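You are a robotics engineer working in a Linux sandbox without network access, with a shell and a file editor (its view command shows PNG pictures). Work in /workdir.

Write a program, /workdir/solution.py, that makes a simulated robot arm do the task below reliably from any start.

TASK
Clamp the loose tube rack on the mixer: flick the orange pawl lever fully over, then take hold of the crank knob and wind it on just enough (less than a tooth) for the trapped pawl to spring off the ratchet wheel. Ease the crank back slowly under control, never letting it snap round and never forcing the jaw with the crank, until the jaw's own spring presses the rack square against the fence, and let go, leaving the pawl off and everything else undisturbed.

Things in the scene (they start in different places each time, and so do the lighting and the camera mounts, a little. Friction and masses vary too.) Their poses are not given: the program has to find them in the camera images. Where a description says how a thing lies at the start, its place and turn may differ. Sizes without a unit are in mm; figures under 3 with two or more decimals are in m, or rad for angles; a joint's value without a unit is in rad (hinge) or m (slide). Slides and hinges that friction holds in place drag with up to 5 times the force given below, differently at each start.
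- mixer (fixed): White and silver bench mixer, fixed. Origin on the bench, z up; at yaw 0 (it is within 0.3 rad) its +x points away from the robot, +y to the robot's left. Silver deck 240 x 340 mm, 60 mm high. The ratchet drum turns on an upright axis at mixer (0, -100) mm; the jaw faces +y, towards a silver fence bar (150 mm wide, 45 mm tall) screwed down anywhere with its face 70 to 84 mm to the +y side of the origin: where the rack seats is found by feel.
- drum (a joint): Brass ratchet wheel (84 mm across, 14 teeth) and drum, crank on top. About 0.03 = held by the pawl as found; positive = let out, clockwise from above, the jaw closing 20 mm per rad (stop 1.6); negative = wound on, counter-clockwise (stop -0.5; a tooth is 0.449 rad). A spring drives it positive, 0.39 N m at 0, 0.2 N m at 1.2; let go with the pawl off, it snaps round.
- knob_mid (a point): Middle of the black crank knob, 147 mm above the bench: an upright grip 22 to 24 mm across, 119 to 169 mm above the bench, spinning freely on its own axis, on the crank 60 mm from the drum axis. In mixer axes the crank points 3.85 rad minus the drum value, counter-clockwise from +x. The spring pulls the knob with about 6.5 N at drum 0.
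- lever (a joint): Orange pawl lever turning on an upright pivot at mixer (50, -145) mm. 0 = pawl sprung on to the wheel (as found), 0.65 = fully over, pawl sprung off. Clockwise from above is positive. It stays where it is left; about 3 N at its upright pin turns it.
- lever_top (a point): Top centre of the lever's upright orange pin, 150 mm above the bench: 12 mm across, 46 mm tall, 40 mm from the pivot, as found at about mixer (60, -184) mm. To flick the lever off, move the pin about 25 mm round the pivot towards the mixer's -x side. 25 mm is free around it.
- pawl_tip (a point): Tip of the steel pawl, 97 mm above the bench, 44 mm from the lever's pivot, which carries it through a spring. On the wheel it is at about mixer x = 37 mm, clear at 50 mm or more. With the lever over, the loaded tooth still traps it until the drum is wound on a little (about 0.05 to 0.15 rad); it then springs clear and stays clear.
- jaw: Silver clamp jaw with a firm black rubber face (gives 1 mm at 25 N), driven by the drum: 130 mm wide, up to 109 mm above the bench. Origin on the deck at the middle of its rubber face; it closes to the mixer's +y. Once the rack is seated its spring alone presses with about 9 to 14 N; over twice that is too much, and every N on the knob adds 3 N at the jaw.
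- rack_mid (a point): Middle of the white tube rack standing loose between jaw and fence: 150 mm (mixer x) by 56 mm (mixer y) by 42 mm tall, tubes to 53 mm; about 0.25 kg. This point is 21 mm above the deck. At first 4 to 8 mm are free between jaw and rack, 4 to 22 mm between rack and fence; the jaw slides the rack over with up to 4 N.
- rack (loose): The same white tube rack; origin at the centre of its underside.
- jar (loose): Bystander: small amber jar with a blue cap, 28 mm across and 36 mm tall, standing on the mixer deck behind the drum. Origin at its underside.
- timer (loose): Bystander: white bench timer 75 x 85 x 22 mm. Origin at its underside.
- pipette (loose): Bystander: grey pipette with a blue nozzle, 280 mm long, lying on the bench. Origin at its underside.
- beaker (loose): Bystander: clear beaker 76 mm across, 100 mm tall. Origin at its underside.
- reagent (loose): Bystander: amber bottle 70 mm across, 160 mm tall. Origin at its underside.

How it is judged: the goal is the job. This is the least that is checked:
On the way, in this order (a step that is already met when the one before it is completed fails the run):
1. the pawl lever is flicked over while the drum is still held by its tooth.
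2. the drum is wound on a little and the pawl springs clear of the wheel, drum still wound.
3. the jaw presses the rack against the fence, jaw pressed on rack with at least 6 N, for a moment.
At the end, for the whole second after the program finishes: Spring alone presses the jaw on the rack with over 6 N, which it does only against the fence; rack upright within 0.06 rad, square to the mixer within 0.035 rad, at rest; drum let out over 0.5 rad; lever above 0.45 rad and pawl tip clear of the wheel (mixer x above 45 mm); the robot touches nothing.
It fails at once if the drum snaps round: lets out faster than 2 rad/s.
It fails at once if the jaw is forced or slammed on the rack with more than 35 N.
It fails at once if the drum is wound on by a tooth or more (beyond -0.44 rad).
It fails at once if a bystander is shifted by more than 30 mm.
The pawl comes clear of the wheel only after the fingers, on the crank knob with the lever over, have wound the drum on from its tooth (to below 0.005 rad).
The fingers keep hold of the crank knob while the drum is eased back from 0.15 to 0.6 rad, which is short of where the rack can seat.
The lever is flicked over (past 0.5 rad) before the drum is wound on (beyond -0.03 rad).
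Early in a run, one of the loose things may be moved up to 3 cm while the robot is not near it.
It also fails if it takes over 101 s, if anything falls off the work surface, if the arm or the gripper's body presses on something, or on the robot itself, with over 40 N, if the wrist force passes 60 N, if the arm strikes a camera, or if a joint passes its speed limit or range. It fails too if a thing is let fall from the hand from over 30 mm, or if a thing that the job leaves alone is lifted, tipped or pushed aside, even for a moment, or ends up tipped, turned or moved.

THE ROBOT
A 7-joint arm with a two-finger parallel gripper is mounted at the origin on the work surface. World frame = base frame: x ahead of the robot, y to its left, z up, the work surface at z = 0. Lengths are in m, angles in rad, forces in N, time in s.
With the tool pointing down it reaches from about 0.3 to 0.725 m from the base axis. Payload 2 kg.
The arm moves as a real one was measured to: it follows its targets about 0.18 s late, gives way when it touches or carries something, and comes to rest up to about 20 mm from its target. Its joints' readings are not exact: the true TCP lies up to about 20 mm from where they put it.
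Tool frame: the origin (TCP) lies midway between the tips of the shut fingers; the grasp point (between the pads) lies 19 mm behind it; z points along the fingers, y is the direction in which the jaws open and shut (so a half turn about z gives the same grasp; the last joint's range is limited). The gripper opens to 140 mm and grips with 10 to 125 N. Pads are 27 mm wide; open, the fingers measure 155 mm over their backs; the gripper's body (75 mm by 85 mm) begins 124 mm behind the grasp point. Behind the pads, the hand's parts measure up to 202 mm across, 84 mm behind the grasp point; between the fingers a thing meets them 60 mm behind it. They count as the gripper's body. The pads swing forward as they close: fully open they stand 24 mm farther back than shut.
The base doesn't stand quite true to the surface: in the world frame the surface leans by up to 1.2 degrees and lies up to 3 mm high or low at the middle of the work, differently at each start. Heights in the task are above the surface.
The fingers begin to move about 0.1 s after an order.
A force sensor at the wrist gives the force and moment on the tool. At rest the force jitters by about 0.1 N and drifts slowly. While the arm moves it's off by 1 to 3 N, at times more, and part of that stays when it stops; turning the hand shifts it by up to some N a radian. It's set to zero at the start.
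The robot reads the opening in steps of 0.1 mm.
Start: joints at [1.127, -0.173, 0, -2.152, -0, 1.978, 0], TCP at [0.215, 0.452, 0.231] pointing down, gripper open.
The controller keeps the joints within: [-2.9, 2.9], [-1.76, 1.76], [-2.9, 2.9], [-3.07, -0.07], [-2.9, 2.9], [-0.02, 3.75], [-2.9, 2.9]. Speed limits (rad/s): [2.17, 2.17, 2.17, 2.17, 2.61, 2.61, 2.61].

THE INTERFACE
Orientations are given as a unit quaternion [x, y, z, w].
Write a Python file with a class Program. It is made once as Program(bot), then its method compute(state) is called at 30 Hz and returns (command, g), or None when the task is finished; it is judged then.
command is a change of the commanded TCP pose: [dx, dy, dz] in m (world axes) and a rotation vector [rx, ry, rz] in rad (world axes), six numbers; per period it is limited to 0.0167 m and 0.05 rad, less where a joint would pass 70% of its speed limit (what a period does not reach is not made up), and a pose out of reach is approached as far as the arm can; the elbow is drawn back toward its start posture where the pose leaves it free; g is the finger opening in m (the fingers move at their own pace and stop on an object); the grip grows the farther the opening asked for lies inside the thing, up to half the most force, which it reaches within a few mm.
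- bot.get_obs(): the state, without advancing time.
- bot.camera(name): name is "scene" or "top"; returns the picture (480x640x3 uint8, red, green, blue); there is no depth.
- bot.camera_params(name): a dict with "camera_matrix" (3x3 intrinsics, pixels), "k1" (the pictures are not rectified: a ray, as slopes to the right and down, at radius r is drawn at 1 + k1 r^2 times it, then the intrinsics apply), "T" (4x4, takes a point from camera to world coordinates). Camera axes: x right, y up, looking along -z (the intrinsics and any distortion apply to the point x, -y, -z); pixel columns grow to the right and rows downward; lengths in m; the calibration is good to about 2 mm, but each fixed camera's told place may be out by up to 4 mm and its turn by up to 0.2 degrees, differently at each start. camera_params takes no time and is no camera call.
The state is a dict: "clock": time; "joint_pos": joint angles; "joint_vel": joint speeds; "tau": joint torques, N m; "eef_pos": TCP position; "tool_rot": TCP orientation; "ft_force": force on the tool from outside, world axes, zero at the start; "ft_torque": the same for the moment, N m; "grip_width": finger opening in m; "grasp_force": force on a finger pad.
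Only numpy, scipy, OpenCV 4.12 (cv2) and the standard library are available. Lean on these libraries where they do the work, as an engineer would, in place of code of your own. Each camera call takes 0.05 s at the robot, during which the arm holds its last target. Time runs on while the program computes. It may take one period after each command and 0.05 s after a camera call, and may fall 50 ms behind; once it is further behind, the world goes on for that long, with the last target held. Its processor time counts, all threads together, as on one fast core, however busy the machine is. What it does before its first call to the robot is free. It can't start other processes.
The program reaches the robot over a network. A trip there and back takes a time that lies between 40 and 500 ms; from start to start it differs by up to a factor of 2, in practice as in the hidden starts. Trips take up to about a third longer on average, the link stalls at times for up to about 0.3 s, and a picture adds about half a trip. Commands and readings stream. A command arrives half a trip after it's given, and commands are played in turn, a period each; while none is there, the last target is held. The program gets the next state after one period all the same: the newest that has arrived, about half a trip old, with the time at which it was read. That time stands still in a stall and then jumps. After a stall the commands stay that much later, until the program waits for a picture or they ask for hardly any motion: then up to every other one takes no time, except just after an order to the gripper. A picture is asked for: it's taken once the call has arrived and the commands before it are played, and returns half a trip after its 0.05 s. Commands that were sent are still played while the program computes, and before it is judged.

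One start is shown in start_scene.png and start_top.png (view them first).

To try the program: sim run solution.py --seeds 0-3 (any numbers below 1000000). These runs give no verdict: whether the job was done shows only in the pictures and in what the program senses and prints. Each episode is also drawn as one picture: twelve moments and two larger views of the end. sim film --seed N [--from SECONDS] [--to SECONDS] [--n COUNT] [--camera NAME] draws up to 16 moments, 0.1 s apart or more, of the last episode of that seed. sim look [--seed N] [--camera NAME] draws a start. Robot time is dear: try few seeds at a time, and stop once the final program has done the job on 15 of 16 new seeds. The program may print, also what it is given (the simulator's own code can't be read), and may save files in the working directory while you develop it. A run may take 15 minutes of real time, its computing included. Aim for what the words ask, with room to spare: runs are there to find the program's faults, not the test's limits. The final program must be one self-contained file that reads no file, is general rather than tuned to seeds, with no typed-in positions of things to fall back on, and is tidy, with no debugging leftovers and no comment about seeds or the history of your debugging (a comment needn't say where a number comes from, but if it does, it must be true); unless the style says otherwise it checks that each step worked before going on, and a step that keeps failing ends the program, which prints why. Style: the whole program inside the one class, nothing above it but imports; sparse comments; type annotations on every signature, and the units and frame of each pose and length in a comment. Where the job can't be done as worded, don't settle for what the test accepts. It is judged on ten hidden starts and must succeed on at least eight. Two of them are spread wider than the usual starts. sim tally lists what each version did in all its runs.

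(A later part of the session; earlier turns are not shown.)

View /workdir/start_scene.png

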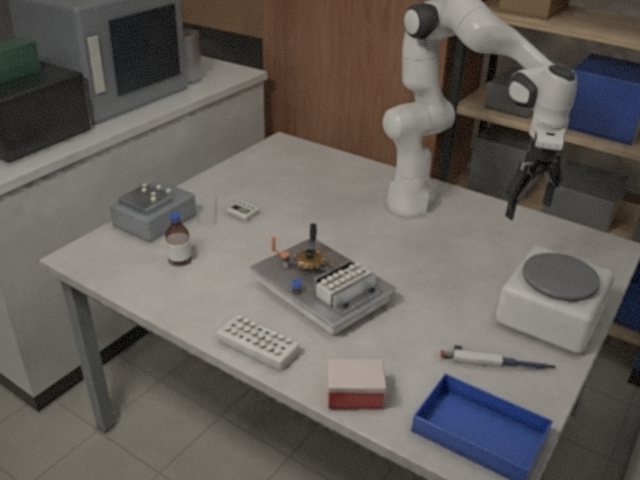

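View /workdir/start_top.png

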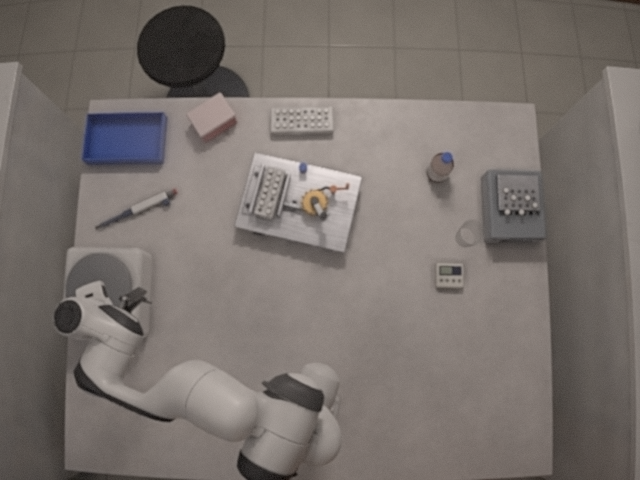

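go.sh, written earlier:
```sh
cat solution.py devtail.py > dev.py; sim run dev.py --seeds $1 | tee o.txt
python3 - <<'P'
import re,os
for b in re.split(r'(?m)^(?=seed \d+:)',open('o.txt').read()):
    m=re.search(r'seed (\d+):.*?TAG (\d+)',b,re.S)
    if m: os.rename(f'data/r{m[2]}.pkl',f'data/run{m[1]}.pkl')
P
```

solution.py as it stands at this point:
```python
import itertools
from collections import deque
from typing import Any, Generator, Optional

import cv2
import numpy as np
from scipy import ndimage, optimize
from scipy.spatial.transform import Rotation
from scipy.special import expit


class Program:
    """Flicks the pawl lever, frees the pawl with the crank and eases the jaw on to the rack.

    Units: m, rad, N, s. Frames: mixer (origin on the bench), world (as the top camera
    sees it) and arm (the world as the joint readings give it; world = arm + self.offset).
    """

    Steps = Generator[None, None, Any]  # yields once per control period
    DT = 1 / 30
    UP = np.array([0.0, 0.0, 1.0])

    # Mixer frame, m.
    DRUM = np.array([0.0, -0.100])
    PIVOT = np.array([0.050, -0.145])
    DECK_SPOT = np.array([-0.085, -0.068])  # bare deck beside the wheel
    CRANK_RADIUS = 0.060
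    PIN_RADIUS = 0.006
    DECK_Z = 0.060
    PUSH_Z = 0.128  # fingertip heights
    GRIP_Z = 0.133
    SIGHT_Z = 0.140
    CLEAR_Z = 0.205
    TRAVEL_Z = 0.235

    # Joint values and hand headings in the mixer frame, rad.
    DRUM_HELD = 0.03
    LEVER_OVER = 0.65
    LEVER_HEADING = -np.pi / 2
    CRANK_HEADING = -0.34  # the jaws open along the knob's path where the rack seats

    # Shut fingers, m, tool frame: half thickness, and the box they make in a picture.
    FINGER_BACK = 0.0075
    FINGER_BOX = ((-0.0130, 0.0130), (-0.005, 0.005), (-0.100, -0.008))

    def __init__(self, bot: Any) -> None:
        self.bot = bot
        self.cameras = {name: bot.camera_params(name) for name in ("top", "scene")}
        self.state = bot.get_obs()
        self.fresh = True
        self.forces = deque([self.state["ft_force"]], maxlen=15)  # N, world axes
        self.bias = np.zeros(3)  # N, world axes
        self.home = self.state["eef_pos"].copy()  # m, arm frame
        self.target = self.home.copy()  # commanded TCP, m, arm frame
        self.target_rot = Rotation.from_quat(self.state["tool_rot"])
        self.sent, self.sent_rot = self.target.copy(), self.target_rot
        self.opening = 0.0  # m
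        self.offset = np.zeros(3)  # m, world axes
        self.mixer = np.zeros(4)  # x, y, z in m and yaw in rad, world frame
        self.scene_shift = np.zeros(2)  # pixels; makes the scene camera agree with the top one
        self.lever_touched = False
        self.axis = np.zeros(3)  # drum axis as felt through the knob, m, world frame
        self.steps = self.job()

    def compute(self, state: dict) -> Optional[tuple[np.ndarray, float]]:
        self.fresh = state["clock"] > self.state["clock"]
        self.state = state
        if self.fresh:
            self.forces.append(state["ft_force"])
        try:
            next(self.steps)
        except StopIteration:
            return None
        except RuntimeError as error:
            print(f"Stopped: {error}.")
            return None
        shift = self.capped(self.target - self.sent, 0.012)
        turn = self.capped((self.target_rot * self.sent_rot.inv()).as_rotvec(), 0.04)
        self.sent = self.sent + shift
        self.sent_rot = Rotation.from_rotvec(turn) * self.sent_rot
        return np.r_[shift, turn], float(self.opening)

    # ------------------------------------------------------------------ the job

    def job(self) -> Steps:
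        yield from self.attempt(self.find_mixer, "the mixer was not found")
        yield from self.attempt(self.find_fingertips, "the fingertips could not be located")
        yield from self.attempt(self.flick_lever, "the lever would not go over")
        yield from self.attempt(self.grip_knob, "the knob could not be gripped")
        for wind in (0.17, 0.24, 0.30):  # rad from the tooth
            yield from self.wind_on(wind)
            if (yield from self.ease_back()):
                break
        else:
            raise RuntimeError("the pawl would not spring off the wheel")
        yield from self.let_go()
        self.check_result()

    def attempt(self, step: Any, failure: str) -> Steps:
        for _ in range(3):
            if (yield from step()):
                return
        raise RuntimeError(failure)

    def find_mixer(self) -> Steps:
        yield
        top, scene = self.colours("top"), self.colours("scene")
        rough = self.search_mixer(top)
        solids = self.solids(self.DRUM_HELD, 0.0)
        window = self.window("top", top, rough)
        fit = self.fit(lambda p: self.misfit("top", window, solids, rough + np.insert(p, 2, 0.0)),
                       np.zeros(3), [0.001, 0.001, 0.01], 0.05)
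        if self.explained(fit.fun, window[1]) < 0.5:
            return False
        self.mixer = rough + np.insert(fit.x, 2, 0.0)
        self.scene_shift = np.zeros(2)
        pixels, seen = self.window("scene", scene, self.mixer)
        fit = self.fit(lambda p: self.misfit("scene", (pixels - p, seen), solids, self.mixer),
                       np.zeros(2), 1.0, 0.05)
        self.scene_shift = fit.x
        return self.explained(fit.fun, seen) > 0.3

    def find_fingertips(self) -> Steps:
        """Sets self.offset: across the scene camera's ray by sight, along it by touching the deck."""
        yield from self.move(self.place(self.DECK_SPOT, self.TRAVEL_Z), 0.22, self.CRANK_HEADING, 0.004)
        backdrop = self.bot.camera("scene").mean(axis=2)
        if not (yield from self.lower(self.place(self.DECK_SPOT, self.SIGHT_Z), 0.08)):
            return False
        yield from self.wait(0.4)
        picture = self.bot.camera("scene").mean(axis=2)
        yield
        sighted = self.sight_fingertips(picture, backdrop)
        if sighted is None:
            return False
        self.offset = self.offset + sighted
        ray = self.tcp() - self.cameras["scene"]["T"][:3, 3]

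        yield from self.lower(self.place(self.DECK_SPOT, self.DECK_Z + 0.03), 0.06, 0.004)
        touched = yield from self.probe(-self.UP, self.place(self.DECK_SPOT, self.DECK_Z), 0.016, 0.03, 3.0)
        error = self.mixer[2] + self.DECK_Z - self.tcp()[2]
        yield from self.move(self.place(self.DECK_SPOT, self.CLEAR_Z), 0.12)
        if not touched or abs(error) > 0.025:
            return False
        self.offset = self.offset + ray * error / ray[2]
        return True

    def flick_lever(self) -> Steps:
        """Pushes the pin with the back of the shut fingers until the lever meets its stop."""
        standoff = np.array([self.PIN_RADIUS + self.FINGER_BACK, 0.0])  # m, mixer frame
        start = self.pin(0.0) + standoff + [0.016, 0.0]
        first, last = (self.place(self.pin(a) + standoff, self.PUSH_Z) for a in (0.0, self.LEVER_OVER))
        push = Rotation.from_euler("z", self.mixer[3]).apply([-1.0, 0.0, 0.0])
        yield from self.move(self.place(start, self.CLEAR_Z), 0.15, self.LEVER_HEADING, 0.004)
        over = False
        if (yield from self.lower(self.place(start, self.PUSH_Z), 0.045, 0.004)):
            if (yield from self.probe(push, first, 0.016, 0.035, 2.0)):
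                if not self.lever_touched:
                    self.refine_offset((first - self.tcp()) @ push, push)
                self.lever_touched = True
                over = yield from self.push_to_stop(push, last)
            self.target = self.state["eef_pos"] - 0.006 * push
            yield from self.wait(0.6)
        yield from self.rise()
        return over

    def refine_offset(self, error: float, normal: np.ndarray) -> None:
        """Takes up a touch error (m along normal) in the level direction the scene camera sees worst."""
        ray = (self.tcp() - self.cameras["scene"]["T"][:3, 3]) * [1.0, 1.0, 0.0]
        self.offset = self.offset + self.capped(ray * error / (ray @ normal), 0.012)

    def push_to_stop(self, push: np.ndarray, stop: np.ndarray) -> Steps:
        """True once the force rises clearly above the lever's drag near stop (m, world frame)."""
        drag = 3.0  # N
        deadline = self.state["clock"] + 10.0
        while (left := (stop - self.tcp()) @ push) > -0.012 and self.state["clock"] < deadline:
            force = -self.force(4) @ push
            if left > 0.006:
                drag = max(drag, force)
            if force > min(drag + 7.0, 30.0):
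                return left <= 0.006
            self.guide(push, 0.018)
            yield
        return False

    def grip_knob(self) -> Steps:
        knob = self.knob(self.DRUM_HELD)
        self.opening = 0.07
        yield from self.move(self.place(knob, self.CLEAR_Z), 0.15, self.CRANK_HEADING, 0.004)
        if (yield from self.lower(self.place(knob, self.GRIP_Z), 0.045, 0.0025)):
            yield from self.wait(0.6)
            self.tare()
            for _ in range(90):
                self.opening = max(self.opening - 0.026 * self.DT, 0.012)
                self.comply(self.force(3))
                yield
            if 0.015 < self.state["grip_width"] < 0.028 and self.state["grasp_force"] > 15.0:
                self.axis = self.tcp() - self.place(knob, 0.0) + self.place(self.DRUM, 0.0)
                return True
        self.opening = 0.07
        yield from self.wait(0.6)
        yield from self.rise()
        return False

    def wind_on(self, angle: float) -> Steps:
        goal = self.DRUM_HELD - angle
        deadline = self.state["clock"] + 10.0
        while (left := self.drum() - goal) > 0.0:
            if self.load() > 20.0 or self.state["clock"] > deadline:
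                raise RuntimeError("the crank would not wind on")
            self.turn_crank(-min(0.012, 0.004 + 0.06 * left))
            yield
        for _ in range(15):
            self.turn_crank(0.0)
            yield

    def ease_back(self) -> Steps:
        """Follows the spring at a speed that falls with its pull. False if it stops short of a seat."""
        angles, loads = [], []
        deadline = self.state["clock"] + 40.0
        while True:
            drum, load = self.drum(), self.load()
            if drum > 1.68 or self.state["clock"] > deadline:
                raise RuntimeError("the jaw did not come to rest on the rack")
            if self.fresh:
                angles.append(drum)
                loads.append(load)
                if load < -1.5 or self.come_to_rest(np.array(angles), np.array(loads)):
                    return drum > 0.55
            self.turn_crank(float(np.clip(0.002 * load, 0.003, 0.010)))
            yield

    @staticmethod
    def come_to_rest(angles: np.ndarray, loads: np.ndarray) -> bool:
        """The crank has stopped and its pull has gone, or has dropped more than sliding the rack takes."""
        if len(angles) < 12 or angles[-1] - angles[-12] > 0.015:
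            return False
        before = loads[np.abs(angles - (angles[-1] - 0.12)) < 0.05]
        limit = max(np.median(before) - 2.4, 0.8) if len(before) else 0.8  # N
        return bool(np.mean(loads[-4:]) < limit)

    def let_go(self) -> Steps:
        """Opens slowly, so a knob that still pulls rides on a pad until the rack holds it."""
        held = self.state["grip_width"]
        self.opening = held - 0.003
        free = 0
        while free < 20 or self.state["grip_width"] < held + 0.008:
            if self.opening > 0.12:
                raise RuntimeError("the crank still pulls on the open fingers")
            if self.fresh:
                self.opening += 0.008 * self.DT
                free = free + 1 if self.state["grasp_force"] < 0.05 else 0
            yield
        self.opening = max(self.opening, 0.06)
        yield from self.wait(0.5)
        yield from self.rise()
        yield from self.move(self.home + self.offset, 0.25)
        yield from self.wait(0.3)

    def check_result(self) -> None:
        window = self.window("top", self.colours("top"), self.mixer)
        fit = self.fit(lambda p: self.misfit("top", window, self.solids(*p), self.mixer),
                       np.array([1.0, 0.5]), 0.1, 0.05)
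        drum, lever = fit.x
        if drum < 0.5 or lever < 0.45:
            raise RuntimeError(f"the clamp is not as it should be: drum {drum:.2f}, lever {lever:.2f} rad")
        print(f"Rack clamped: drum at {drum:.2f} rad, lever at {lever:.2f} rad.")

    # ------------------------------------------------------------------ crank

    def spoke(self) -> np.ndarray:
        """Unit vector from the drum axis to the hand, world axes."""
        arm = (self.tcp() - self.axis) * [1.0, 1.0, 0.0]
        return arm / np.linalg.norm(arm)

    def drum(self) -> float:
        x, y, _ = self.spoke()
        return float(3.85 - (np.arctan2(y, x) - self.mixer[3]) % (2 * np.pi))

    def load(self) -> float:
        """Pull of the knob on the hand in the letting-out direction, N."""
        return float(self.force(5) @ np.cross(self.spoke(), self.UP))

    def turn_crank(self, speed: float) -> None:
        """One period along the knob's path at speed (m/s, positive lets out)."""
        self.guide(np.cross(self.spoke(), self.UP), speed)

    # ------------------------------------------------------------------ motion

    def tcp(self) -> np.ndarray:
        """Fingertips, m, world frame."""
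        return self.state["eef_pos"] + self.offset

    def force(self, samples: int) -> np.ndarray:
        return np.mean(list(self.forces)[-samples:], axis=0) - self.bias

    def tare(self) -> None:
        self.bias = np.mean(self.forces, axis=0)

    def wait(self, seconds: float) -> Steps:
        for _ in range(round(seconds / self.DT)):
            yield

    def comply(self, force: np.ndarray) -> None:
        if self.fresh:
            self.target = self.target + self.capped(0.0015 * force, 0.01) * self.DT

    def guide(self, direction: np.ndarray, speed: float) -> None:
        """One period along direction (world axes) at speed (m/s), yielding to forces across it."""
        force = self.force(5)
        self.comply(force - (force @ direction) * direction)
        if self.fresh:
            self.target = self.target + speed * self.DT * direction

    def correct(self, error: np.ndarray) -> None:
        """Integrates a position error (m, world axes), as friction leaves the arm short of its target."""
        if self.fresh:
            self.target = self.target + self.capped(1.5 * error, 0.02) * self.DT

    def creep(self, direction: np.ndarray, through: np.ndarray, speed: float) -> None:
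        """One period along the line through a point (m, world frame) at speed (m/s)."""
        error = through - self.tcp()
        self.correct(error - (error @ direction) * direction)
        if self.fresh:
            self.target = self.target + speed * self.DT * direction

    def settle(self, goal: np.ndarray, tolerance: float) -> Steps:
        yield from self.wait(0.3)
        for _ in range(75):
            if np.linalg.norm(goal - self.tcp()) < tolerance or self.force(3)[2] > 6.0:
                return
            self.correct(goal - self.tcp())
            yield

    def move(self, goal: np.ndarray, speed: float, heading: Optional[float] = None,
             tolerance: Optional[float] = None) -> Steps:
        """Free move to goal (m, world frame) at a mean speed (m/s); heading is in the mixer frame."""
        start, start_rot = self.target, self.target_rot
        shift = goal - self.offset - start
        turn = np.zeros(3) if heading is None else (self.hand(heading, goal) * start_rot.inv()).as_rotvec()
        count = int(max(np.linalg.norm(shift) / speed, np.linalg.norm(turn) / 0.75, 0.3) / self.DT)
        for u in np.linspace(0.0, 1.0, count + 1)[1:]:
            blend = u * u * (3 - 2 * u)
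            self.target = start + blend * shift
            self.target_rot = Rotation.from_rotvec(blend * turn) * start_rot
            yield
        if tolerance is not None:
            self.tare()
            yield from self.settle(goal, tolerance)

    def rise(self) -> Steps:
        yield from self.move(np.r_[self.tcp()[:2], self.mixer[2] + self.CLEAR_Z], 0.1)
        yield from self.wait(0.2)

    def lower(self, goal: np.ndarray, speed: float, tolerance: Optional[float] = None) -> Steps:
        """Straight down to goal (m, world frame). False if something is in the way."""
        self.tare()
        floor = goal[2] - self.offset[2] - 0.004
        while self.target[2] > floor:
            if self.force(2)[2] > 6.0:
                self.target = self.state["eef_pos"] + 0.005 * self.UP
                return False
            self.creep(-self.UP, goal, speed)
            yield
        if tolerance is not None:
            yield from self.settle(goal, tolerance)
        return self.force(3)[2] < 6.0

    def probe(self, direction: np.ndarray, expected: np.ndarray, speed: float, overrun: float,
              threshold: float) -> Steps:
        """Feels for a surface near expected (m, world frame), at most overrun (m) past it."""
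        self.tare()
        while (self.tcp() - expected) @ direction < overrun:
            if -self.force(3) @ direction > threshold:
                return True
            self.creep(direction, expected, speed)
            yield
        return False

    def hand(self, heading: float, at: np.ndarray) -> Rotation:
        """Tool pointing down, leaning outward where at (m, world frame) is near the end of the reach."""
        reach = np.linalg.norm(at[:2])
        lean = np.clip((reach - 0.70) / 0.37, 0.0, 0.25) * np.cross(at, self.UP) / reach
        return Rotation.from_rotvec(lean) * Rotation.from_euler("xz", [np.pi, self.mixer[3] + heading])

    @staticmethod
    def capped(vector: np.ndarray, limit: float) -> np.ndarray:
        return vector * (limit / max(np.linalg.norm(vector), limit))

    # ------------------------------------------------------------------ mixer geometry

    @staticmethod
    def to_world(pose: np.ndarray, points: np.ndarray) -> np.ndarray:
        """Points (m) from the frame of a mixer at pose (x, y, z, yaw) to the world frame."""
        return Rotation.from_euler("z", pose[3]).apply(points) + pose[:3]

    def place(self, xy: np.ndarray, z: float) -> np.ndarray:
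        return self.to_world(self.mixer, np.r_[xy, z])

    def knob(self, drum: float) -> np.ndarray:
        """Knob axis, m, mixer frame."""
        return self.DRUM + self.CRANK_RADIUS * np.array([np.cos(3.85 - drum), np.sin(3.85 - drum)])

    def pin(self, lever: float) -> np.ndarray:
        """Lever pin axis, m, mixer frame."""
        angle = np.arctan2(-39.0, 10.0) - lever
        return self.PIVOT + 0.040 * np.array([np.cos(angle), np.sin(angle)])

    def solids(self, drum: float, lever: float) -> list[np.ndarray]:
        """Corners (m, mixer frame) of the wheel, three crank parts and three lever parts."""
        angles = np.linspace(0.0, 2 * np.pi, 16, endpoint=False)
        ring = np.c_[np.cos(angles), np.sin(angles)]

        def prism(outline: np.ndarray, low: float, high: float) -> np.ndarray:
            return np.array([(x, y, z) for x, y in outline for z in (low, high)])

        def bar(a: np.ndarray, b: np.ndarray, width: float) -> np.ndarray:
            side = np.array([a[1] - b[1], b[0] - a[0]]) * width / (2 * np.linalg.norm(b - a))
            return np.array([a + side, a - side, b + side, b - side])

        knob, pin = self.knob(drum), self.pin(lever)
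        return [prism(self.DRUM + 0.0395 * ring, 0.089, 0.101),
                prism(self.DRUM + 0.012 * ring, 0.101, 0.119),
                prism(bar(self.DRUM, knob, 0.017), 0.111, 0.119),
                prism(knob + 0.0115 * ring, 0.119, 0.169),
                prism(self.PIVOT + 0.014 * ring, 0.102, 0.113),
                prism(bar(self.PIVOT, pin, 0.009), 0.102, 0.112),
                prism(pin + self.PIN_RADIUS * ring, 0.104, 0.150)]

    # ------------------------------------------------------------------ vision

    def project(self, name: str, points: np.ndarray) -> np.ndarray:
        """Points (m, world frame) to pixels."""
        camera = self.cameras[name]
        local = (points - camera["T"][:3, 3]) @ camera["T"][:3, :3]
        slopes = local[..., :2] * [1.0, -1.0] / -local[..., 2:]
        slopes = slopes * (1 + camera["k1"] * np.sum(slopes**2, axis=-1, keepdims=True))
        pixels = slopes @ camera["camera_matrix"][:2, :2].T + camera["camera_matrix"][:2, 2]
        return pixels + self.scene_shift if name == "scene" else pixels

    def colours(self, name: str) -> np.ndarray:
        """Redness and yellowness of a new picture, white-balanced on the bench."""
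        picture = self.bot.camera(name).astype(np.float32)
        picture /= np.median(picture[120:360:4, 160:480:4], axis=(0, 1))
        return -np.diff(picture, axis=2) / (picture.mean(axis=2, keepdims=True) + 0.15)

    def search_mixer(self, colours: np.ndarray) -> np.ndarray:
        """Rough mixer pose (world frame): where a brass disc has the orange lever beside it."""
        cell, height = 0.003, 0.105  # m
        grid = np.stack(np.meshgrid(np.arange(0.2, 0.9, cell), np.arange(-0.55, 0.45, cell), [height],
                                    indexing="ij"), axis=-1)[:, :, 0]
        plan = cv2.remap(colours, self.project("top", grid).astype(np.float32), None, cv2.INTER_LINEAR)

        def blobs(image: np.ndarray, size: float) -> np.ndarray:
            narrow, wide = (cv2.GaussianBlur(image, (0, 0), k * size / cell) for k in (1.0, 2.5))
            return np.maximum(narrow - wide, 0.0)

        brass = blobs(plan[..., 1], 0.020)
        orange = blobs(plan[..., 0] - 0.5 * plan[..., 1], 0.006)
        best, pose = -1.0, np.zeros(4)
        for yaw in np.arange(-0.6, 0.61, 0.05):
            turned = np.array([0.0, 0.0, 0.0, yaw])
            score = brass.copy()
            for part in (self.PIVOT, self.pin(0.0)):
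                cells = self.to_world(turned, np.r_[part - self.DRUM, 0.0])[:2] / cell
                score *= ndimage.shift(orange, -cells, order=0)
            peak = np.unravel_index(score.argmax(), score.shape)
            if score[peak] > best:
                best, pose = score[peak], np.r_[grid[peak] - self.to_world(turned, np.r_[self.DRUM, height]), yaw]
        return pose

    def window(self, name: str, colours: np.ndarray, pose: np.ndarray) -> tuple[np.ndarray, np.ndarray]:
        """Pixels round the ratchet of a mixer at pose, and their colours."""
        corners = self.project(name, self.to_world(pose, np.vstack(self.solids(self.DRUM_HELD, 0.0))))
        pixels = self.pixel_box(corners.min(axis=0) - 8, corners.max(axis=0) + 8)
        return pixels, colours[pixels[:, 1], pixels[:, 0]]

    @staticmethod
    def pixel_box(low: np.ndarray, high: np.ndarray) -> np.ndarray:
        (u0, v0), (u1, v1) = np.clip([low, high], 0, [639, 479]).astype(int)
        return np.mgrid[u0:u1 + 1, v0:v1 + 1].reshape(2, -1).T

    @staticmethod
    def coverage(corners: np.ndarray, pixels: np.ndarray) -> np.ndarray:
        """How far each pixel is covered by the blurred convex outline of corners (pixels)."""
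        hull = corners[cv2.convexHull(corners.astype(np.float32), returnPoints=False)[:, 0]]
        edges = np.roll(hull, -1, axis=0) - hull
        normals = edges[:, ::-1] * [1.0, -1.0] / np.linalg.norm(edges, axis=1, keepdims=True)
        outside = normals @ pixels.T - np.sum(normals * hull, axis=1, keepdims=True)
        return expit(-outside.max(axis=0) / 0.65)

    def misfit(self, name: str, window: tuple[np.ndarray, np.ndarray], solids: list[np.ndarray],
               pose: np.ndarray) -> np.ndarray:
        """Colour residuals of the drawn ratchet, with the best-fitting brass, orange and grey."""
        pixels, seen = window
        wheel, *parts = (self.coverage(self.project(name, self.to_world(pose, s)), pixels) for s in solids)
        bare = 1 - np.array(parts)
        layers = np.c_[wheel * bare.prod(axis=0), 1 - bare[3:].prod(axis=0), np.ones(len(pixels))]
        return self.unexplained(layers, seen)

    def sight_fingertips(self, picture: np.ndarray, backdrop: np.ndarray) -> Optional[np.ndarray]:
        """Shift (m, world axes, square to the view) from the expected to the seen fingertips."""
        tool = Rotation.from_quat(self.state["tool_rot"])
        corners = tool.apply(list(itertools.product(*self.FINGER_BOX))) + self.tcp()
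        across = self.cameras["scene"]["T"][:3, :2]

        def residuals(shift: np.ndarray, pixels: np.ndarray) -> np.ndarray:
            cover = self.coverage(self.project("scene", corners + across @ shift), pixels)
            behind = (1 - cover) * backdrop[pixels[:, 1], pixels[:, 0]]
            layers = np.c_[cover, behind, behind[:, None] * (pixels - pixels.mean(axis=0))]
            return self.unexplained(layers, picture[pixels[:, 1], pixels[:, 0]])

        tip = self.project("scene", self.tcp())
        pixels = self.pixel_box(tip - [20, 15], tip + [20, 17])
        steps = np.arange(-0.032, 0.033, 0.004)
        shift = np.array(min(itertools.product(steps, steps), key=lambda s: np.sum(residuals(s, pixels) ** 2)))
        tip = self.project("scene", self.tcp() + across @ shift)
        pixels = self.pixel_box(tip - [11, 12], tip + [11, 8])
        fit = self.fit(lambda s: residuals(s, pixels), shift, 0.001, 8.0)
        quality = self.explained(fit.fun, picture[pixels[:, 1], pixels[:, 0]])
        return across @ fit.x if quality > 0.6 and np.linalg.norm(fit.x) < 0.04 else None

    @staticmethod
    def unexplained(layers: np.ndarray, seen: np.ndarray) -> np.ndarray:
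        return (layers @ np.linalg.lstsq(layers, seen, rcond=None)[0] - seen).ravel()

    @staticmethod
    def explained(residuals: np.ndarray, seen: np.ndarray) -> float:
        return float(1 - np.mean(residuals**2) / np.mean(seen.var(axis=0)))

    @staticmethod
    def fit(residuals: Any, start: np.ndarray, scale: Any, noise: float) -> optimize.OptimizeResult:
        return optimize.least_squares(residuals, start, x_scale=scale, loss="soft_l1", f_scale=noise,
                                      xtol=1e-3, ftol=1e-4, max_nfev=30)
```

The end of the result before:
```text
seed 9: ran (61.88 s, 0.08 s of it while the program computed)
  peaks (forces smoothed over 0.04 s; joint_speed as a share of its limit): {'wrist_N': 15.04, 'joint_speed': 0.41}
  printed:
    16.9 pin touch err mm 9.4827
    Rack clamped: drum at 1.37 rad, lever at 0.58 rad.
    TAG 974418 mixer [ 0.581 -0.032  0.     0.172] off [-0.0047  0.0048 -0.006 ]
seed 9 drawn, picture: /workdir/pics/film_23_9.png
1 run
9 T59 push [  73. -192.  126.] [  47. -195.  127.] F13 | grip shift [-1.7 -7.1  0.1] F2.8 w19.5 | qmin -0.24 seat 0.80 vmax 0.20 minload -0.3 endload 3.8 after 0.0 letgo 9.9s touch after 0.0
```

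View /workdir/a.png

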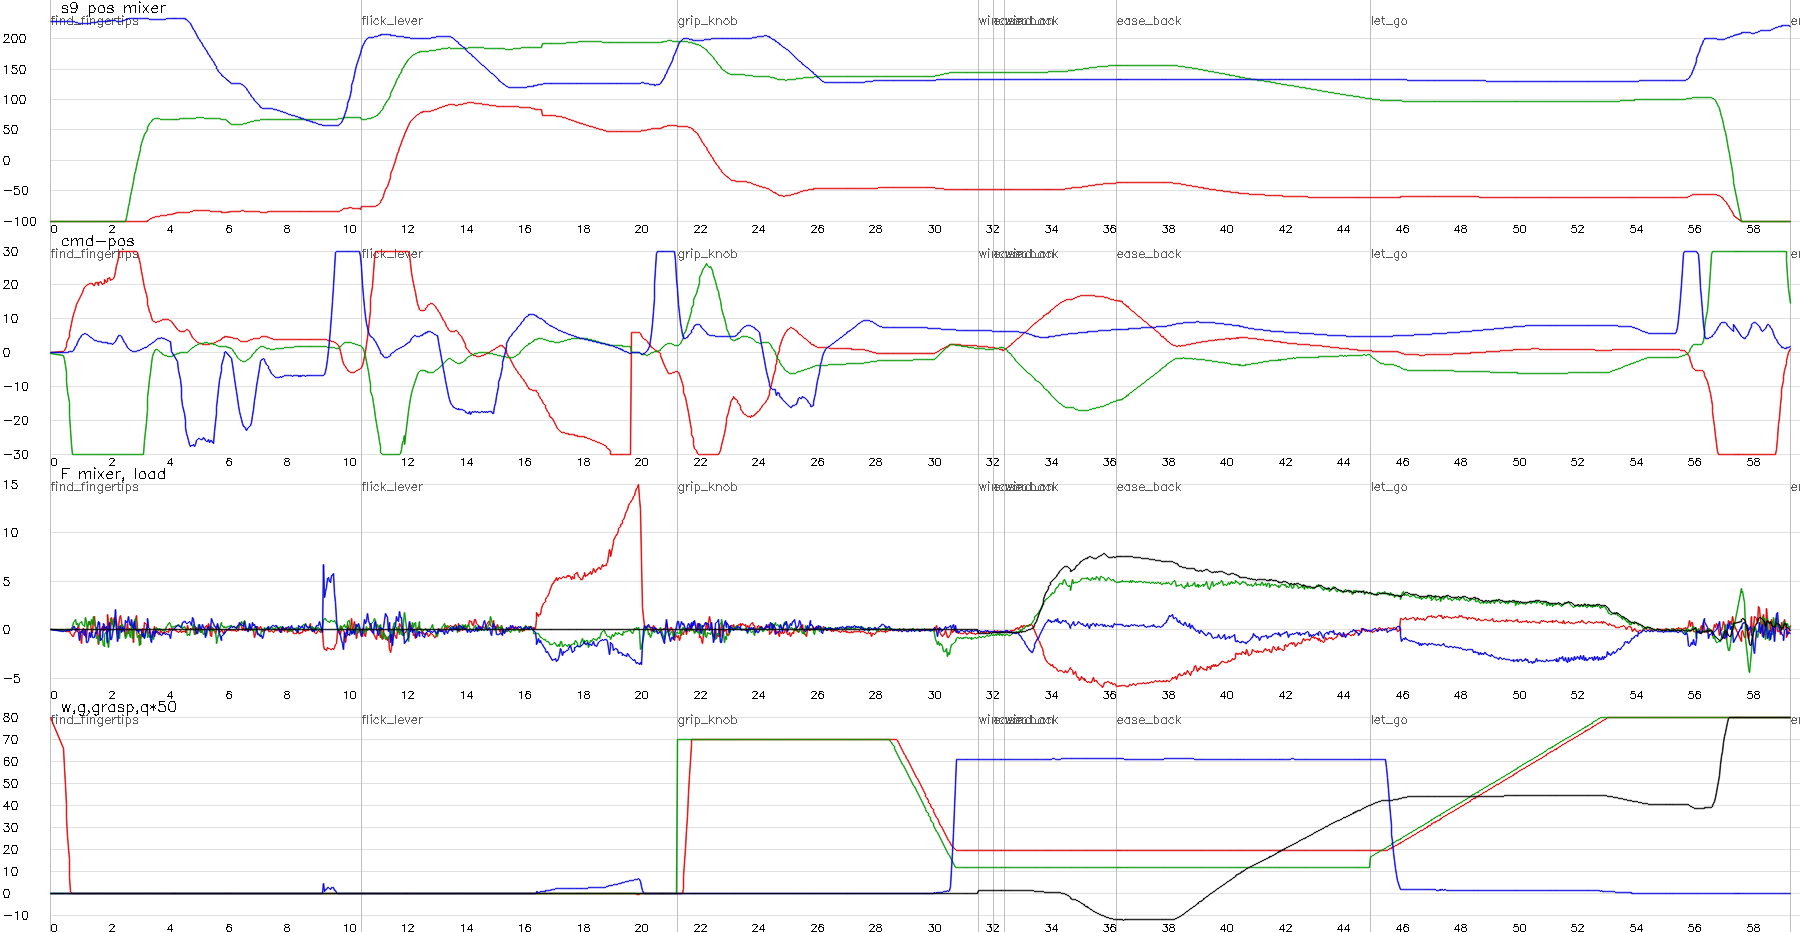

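```bash
cd /workdir; python3 - <<'E'
s=open('solution.py').read()
def rep(a,b):
    global s
    assert s.count(a)==1,a
    s=s.replace(a,b)
def between(a,b,new):
    global s
    i=s.index(a); j=s.index(b,i); s=s[:i]+new+s[j:]
rep("(-0.100, -0.008)","(-0.100, -0.006)")
rep("from typing import Any, Generator, Optional","from typing import Any, Callable, Generator, Optional")
rep("    PIN_RADIUS = 0.006\n","    PIN_RADIUS = 0.006\n    PIN_TOP = 0.150\n")
rep("0.104, 0.150)]","0.104, self.PIN_TOP)]")
rep("def fit(residuals: Any, start: np.ndarray, scale: Any, noise: float) -> optimize.OptimizeResult:",
    "def fit(residuals: Callable[[np.ndarray], np.ndarray], start: np.ndarray, scale: Any,\n            noise: float) -> optimize.OptimizeResult:")
rep("self.target - self.sent, 0.012)","self.target - self.sent, 0.012)  # m, world axes")
rep(".as_rotvec(), 0.04)",".as_rotvec(), 0.04)  # rad")
between("    def job(","    def find_mixer",'''    def job(self) -> Steps:
        yield from self.attempt(self.find_mixer, "the mixer was not found")
        yield from self.attempt(self.find_fingertips, "the fingertips could not be located")
        yield from self.attempt(self.flick_lever, "the lever would not go over")
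        yield from self.attempt(self.grip_knob, "the knob could not be gripped")
        for angle in (0.17, 0.24, 0.30):  # rad from the tooth
            yield from self.wind_on(angle)
            wound = self.drum()
            if (yield from self.ease_back()):
                break
            print(f"The drum stopped short, at {self.drum():.2f} rad.")
        else:
            raise RuntimeError("the pawl would not spring off the wheel")
        print(f"Wound on to {wound:.2f} rad; seat felt at {self.drum():.2f} rad, "
              f"knob still pulling with {self.load():.1f} N.")
        yield from self.let_go()
        self.check_result()

    def attempt(self, step: Callable[[], Steps], failure: str) -> Steps:
        for count in (1, 2, 3):
            if (yield from step()):
                return
            print(f"Try {count} of 3: {failure}.")
        raise RuntimeError(failure)

''')
between("    def find_fingertips","    def refine_offset",'''    def find_fingertips(self) -> Steps:
        """Sets self.offset: across the scene camera's ray by sight, along it by touching the deck."""
        yield from self.move(self.place(self.DECK_SPOT, self.TRAVEL_Z), 0.22, self.CRANK_HEADING)
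        backdrop = self.bot.camera("scene").mean(axis=2)
        if not (yield from self.lower(self.place(self.DECK_SPOT, self.SIGHT_Z), speed=0.08)):
            return False
        yield from self.wait(0.4)
        picture = self.bot.camera("scene").mean(axis=2)
        yield
        sighted = self.sight_fingertips(picture, backdrop)
        if sighted is None:
            return False
        self.offset = self.offset + sighted
        ray = self.tcp() - self.cameras["scene"]["T"][:3, 3]

        deck = self.place(self.DECK_SPOT, self.DECK_Z)
        above = deck + 0.03 * self.UP  # m, world frame
        touched = ((yield from self.lower(above, speed=0.06, tolerance=0.004))
                   and (yield from self.probe(-self.UP, deck, threshold=3.0)))
        error = deck[2] - self.tcp()[2]  # m
        yield from self.move(self.place(self.DECK_SPOT, self.CLEAR_Z), speed=0.12)
        if not touched or abs(error) > 0.025:
            return False
        self.offset = self.offset + ray * error / ray[2]
        return True

    def flick_lever(self) -> Steps:
        """Pushes the pin with the back of the shut fingers until the lever meets its stop."""
        standoff = np.array([self.PIN_RADIUS + self.FINGER_BACK, 0.0])  # m, mixer frame
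        push = Rotation.from_euler("z", self.mixer[3]).apply([-1.0, 0.0, 0.0])
        # Fingertips (m, world frame) as they meet the pin and at its stop; leaning fingers meet its top.
        touches = np.array([self.place(self.pin(a) + standoff, self.PUSH_Z) for a in (0.0, self.LEVER_OVER)])
        lean = self.hand(self.LEVER_HEADING, touches[0]).apply(self.UP) * self.LEVEL
        first, last = touches + lean * (self.PIN_TOP - self.PUSH_Z)
        start = first - 0.016 * push
        yield from self.move(start + (self.CLEAR_Z - self.PUSH_Z) * self.UP, 0.15, self.LEVER_HEADING)
        over = False
        if (yield from self.lower(start, speed=0.045, tolerance=0.004)):
            if (yield from self.probe(push, first, threshold=2.0)):
                if not self.lever_touched:
                    self.refine_offset((first - self.tcp()) @ push, push)
                self.lever_touched = True
                over = yield from self.push_to_stop(push, last)
            self.target = self.state["eef_pos"] - 0.006 * push  # m, arm frame
            yield from self.wait(0.6)
        yield from self.rise()
        return over

''')
s=s.replace("* [1.0, 1.0, 0.0]","* self.LEVEL")
rep("    UP = np.array([0.0, 0.0, 1.0])\n","    UP = np.array([0.0, 0.0, 1.0])\n    LEVEL = np.array([1.0, 1.0, 0.0])\n")
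rep("            self.guide(push, 0.018)","            self.guide(push, speed=0.018)")
rep("        self.opening = 0.07\n        yield from self.move(self.place(knob, self.CLEAR_Z), 0.15, self.CRANK_HEADING, 0.004)",
    "        self.opening = 0.07  # m\n        yield from self.move(self.place(knob, self.CLEAR_Z), 0.15, self.CRANK_HEADING)")
rep("self.GRIP_Z), 0.045, 0.0025)","self.GRIP_Z), speed=0.045, tolerance=0.0025)")
rep('''    def grip_knob(self) -> Steps:
''','''    def grip_knob(self) -> Steps:
        """Closes slowly on the knob while the arm yields, which centres the hand on it."""
''')
rep('''    def wind_on(self, angle: float) -> Steps:
''','''    def wind_on(self, angle: float) -> Steps:
        """Winds the drum angle (rad) off its tooth and pauses there for the pawl to spring clear."""
''')
rep("0.004 + 0.06 * left))","0.004 + 0.06 * left))  # m/s")
rep("0.003, 0.010)))","0.003, 0.010)))  # m/s")
rep('''held = self.state["grip_width"]''','''held = self.state["grip_width"]  # m''')
rep("self.home + self.offset, 0.25)","self.home + self.offset, speed=0.25)")
rep("self.CLEAR_Z], 0.1)","self.CLEAR_Z], speed=0.1)")
rep('''    def force(self, samples: int) -> np.ndarray:
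''','''    def force(self, samples: int) -> np.ndarray:
        """Mean of the latest wrist forces, N, world axes."""
''')
rep('''    def comply(self, force: np.ndarray) -> None:
''','''    def comply(self, force: np.ndarray) -> None:
        """Gives way to force (N, world axes) at 1.5 mm/s per N."""
''')
rep('''    def drum(self) -> float:
''','''    def drum(self) -> float:
        """Drum value, rad, from where the hand holds the knob."""
''')
rep('''    def place(self, xy: np.ndarray, z: float) -> np.ndarray:
''','''    def place(self, xy: np.ndarray, z: float) -> np.ndarray:
        """A mixer-frame point (m) in the world frame."""
''')
between("    def settle(","    def rise(",'''    def settle(self, goal: np.ndarray, tolerance: float) -> Steps:
        """Works the fingertips to within tolerance (m) of goal (m, world frame)."""
        yield from self.wait(0.3)
        for _ in range(75):
            if np.linalg.norm(goal - self.tcp()) < tolerance or self.force(3)[2] > 6.0:
                return
            self.correct(goal - self.tcp())
            yield

    def move(self, goal: np.ndarray, speed: float, heading: Optional[float] = None) -> Steps:
        """Free move to goal (m, world frame) at a mean speed (m/s).

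        With a heading (rad, mixer frame) the hand turns to it and settles at the goal.
        """
        start, start_rot = self.target, self.target_rot
        shift = goal - self.offset - start
        turn = np.zeros(3) if heading is None else (self.hand(heading, goal) * start_rot.inv()).as_rotvec()
        count = int(max(np.linalg.norm(shift) / speed, np.linalg.norm(turn) / 0.75, 0.3) / self.DT)
        for u in np.linspace(0.0, 1.0, count + 1)[1:]:
            blend = u * u * (3 - 2 * u)
            self.target = start + blend * shift
            self.target_rot = Rotation.from_rotvec(blend * turn) * start_rot
            yield
        if heading is not None:
            self.tare()
            yield from self.settle(goal, tolerance=0.004)

''')
between("    def lower(","    def hand(",'''    def lower(self, goal: np.ndarray, speed: float, tolerance: Optional[float] = None) -> Steps:
        """Straight down to goal (m, world frame) at speed (m/s). False if something is in the way."""
        self.tare()
        floor = goal[2] - self.offset[2] - 0.004  # m, arm frame
        while self.target[2] > floor:
            if self.force(2)[2] > 6.0:
                self.target = self.state["eef_pos"] + 0.005 * self.UP
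                return False
            self.creep(-self.UP, goal, speed)
            yield
        if tolerance is None:
            return True
        yield from self.settle(goal, tolerance)
        return self.force(3)[2] < 6.0 and np.linalg.norm(goal - self.tcp()) < 0.012

    def probe(self, direction: np.ndarray, expected: np.ndarray, threshold: float) -> Steps:
        """Feels for a touch of threshold (N), up to 0.032 m past expected (m, world frame)."""
        self.tare()
        deadline = self.state["clock"] + 7.0
        while (self.tcp() - expected) @ direction < 0.032 and self.state["clock"] < deadline:
            if -self.force(3) @ direction > threshold:
                return True
            self.creep(direction, expected, speed=0.016)
            yield
        return False

''')
rep("steps = np.arange(-0.032, 0.033, 0.004)","steps = np.arange(-0.032, 0.033, 0.004)  # m, camera right and up")
rep('''    def find_mixer(self) -> Steps:
''','''    def find_mixer(self) -> Steps:
        """Fits a drawn wheel and lever to the top picture, then lines the scene camera up with it."""
''')
rep('''    def check_result(self) -> None:
''','''    def check_result(self) -> None:
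        """Reads the drum and lever values (rad) from the top picture."""
''')
rep('''    def rise(self) -> Steps:
''','''    def rise(self) -> Steps:
        """Straight up to CLEAR_Z."""
''')
open('solution.py','w').write(s)
E
awk 'length>115' solution.py; bash go.sh 2-5; python3 summ.py 2 3 4 5
```

View /workdir/b.png

```text
seed 2: ran (57.05 s)
  peaks (forces smoothed over 0.04 s; joint_speed as a share of its limit): {'wrist_N': 16.96, 'joint_speed': 0.41}
  printed:
    17.9 pin touch err mm 0.8891
    Wound on to -0.18 rad; seat felt at 1.25 rad, knob still pulling with 0.8 N.
    Rack clamped: drum at 1.21 rad, lever at 0.60 rad.
    TAG 698655 mixer [ 0.534 -0.044  0.    -0.248] off [ 0.0012  0.0085 -0.0038]
seed 3: ran (55.15 s, 0.07 s of it while the program computed)
  peaks (forces smoothed over 0.04 s; joint_speed as a share of its limit): {'wrist_N': 16.63, 'joint_speed': 0.42}
  printed:
    17.1 pin touch err mm 2.6643
    Wound on to -0.17 rad; seat felt at 1.05 rad, knob still pulling with 1.0 N.
    Rack clamped: drum at 1.08 rad, lever at 0.66 rad.
    TAG 551118 mixer [ 0.594 -0.015 -0.     0.069] off [-0.0023  0.0066 -0.0036]
seed 4: ran (52.77 s, 0.08 s of it while the program computed)
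  peaks (forces smoothed over 0.04 s; joint_speed as a share of its limit): {'wrist_N': 16.22, 'joint_speed': 0.39}
  printed:
    17.1 pin touch err mm -0.8222
    Wound on to -0.17 rad; seat felt at 1.01 rad, knob still pulling with 1.1 N.
    Rack clamped: drum at 1.07 rad, lever at 0.65 rad.
    TAG 871335 mixer [ 0.663  0.147  0.    -0.234] off [-0.0108  0.0075 -0.0084]
seed 5: ran (52.88 s, 0.06 s of it while the program computed)
  peaks (forces smoothed over 0.04 s; joint_speed as a share of its limit): {'wrist_N': 13.32, 'joint_speed': 0.41}
  printed:
    18.5 pin touch err mm -0.7806
    Wound on to -0.16 rad; seat felt at 1.01 rad, knob still pulling with 1.2 N.
    Rack clamped: drum at 0.96 rad, lever at 0.60 rad.
    TAG 757829 mixer [ 0.55   0.036  0.    -0.13 ] off [-0.0079  0.0083 -0.0049]
seed 2 drawn, picture: /workdir/pics/film_27_2.png
seed 3 drawn, picture: /workdir/pics/film_27_3.png
seed 4 drawn, picture: /workdir/pics/film_27_4.png
seed 5 drawn, picture: /workdir/pics/film_27_5.png
4 run
2 T54 push [  73. -184.  129.] [  47. -186.  129.] F15 | grip shift [-0.2 -3.  -3.4] F6.1 w19.6 | qmin -0.18 seat 1.25 vmax 0.18 minload -0.2 endload 0.9 after 0.4 letgo 1.8s touch after 0.0
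3 T53 push [  74. -186.  129.] [  49. -188.  128.] F15 | grip shift [ 2.  -0.7  0.1] F2.0 w19.5 | qmin -0.17 seat 1.05 vmax 0.20 minload 0.6 endload 1.1 after -0.2 letgo 1.7s touch after 0.0
4 T50 push [  73. -182.  128.] [  48. -183.  129.] F15 | grip shift [ 1.4  1.9 -4.3] F4.4 w19.7 | qmin -0.17 seat 1.01 vmax 0.19 minload 0.3 endload 1.2 after -0.3 letgo 1.8s touch after 0.0
5 T51 push [  73. -182.  129.] [  47. -184.  129.] F12 | grip shift [-0.1 -2.  -3.6] F6.1 w19.6 | qmin -0.16 seat 1.00 vmax 0.18 minload 0.7 endload 1.3 after -0.3 letgo 1.7s touch after 0.0
```

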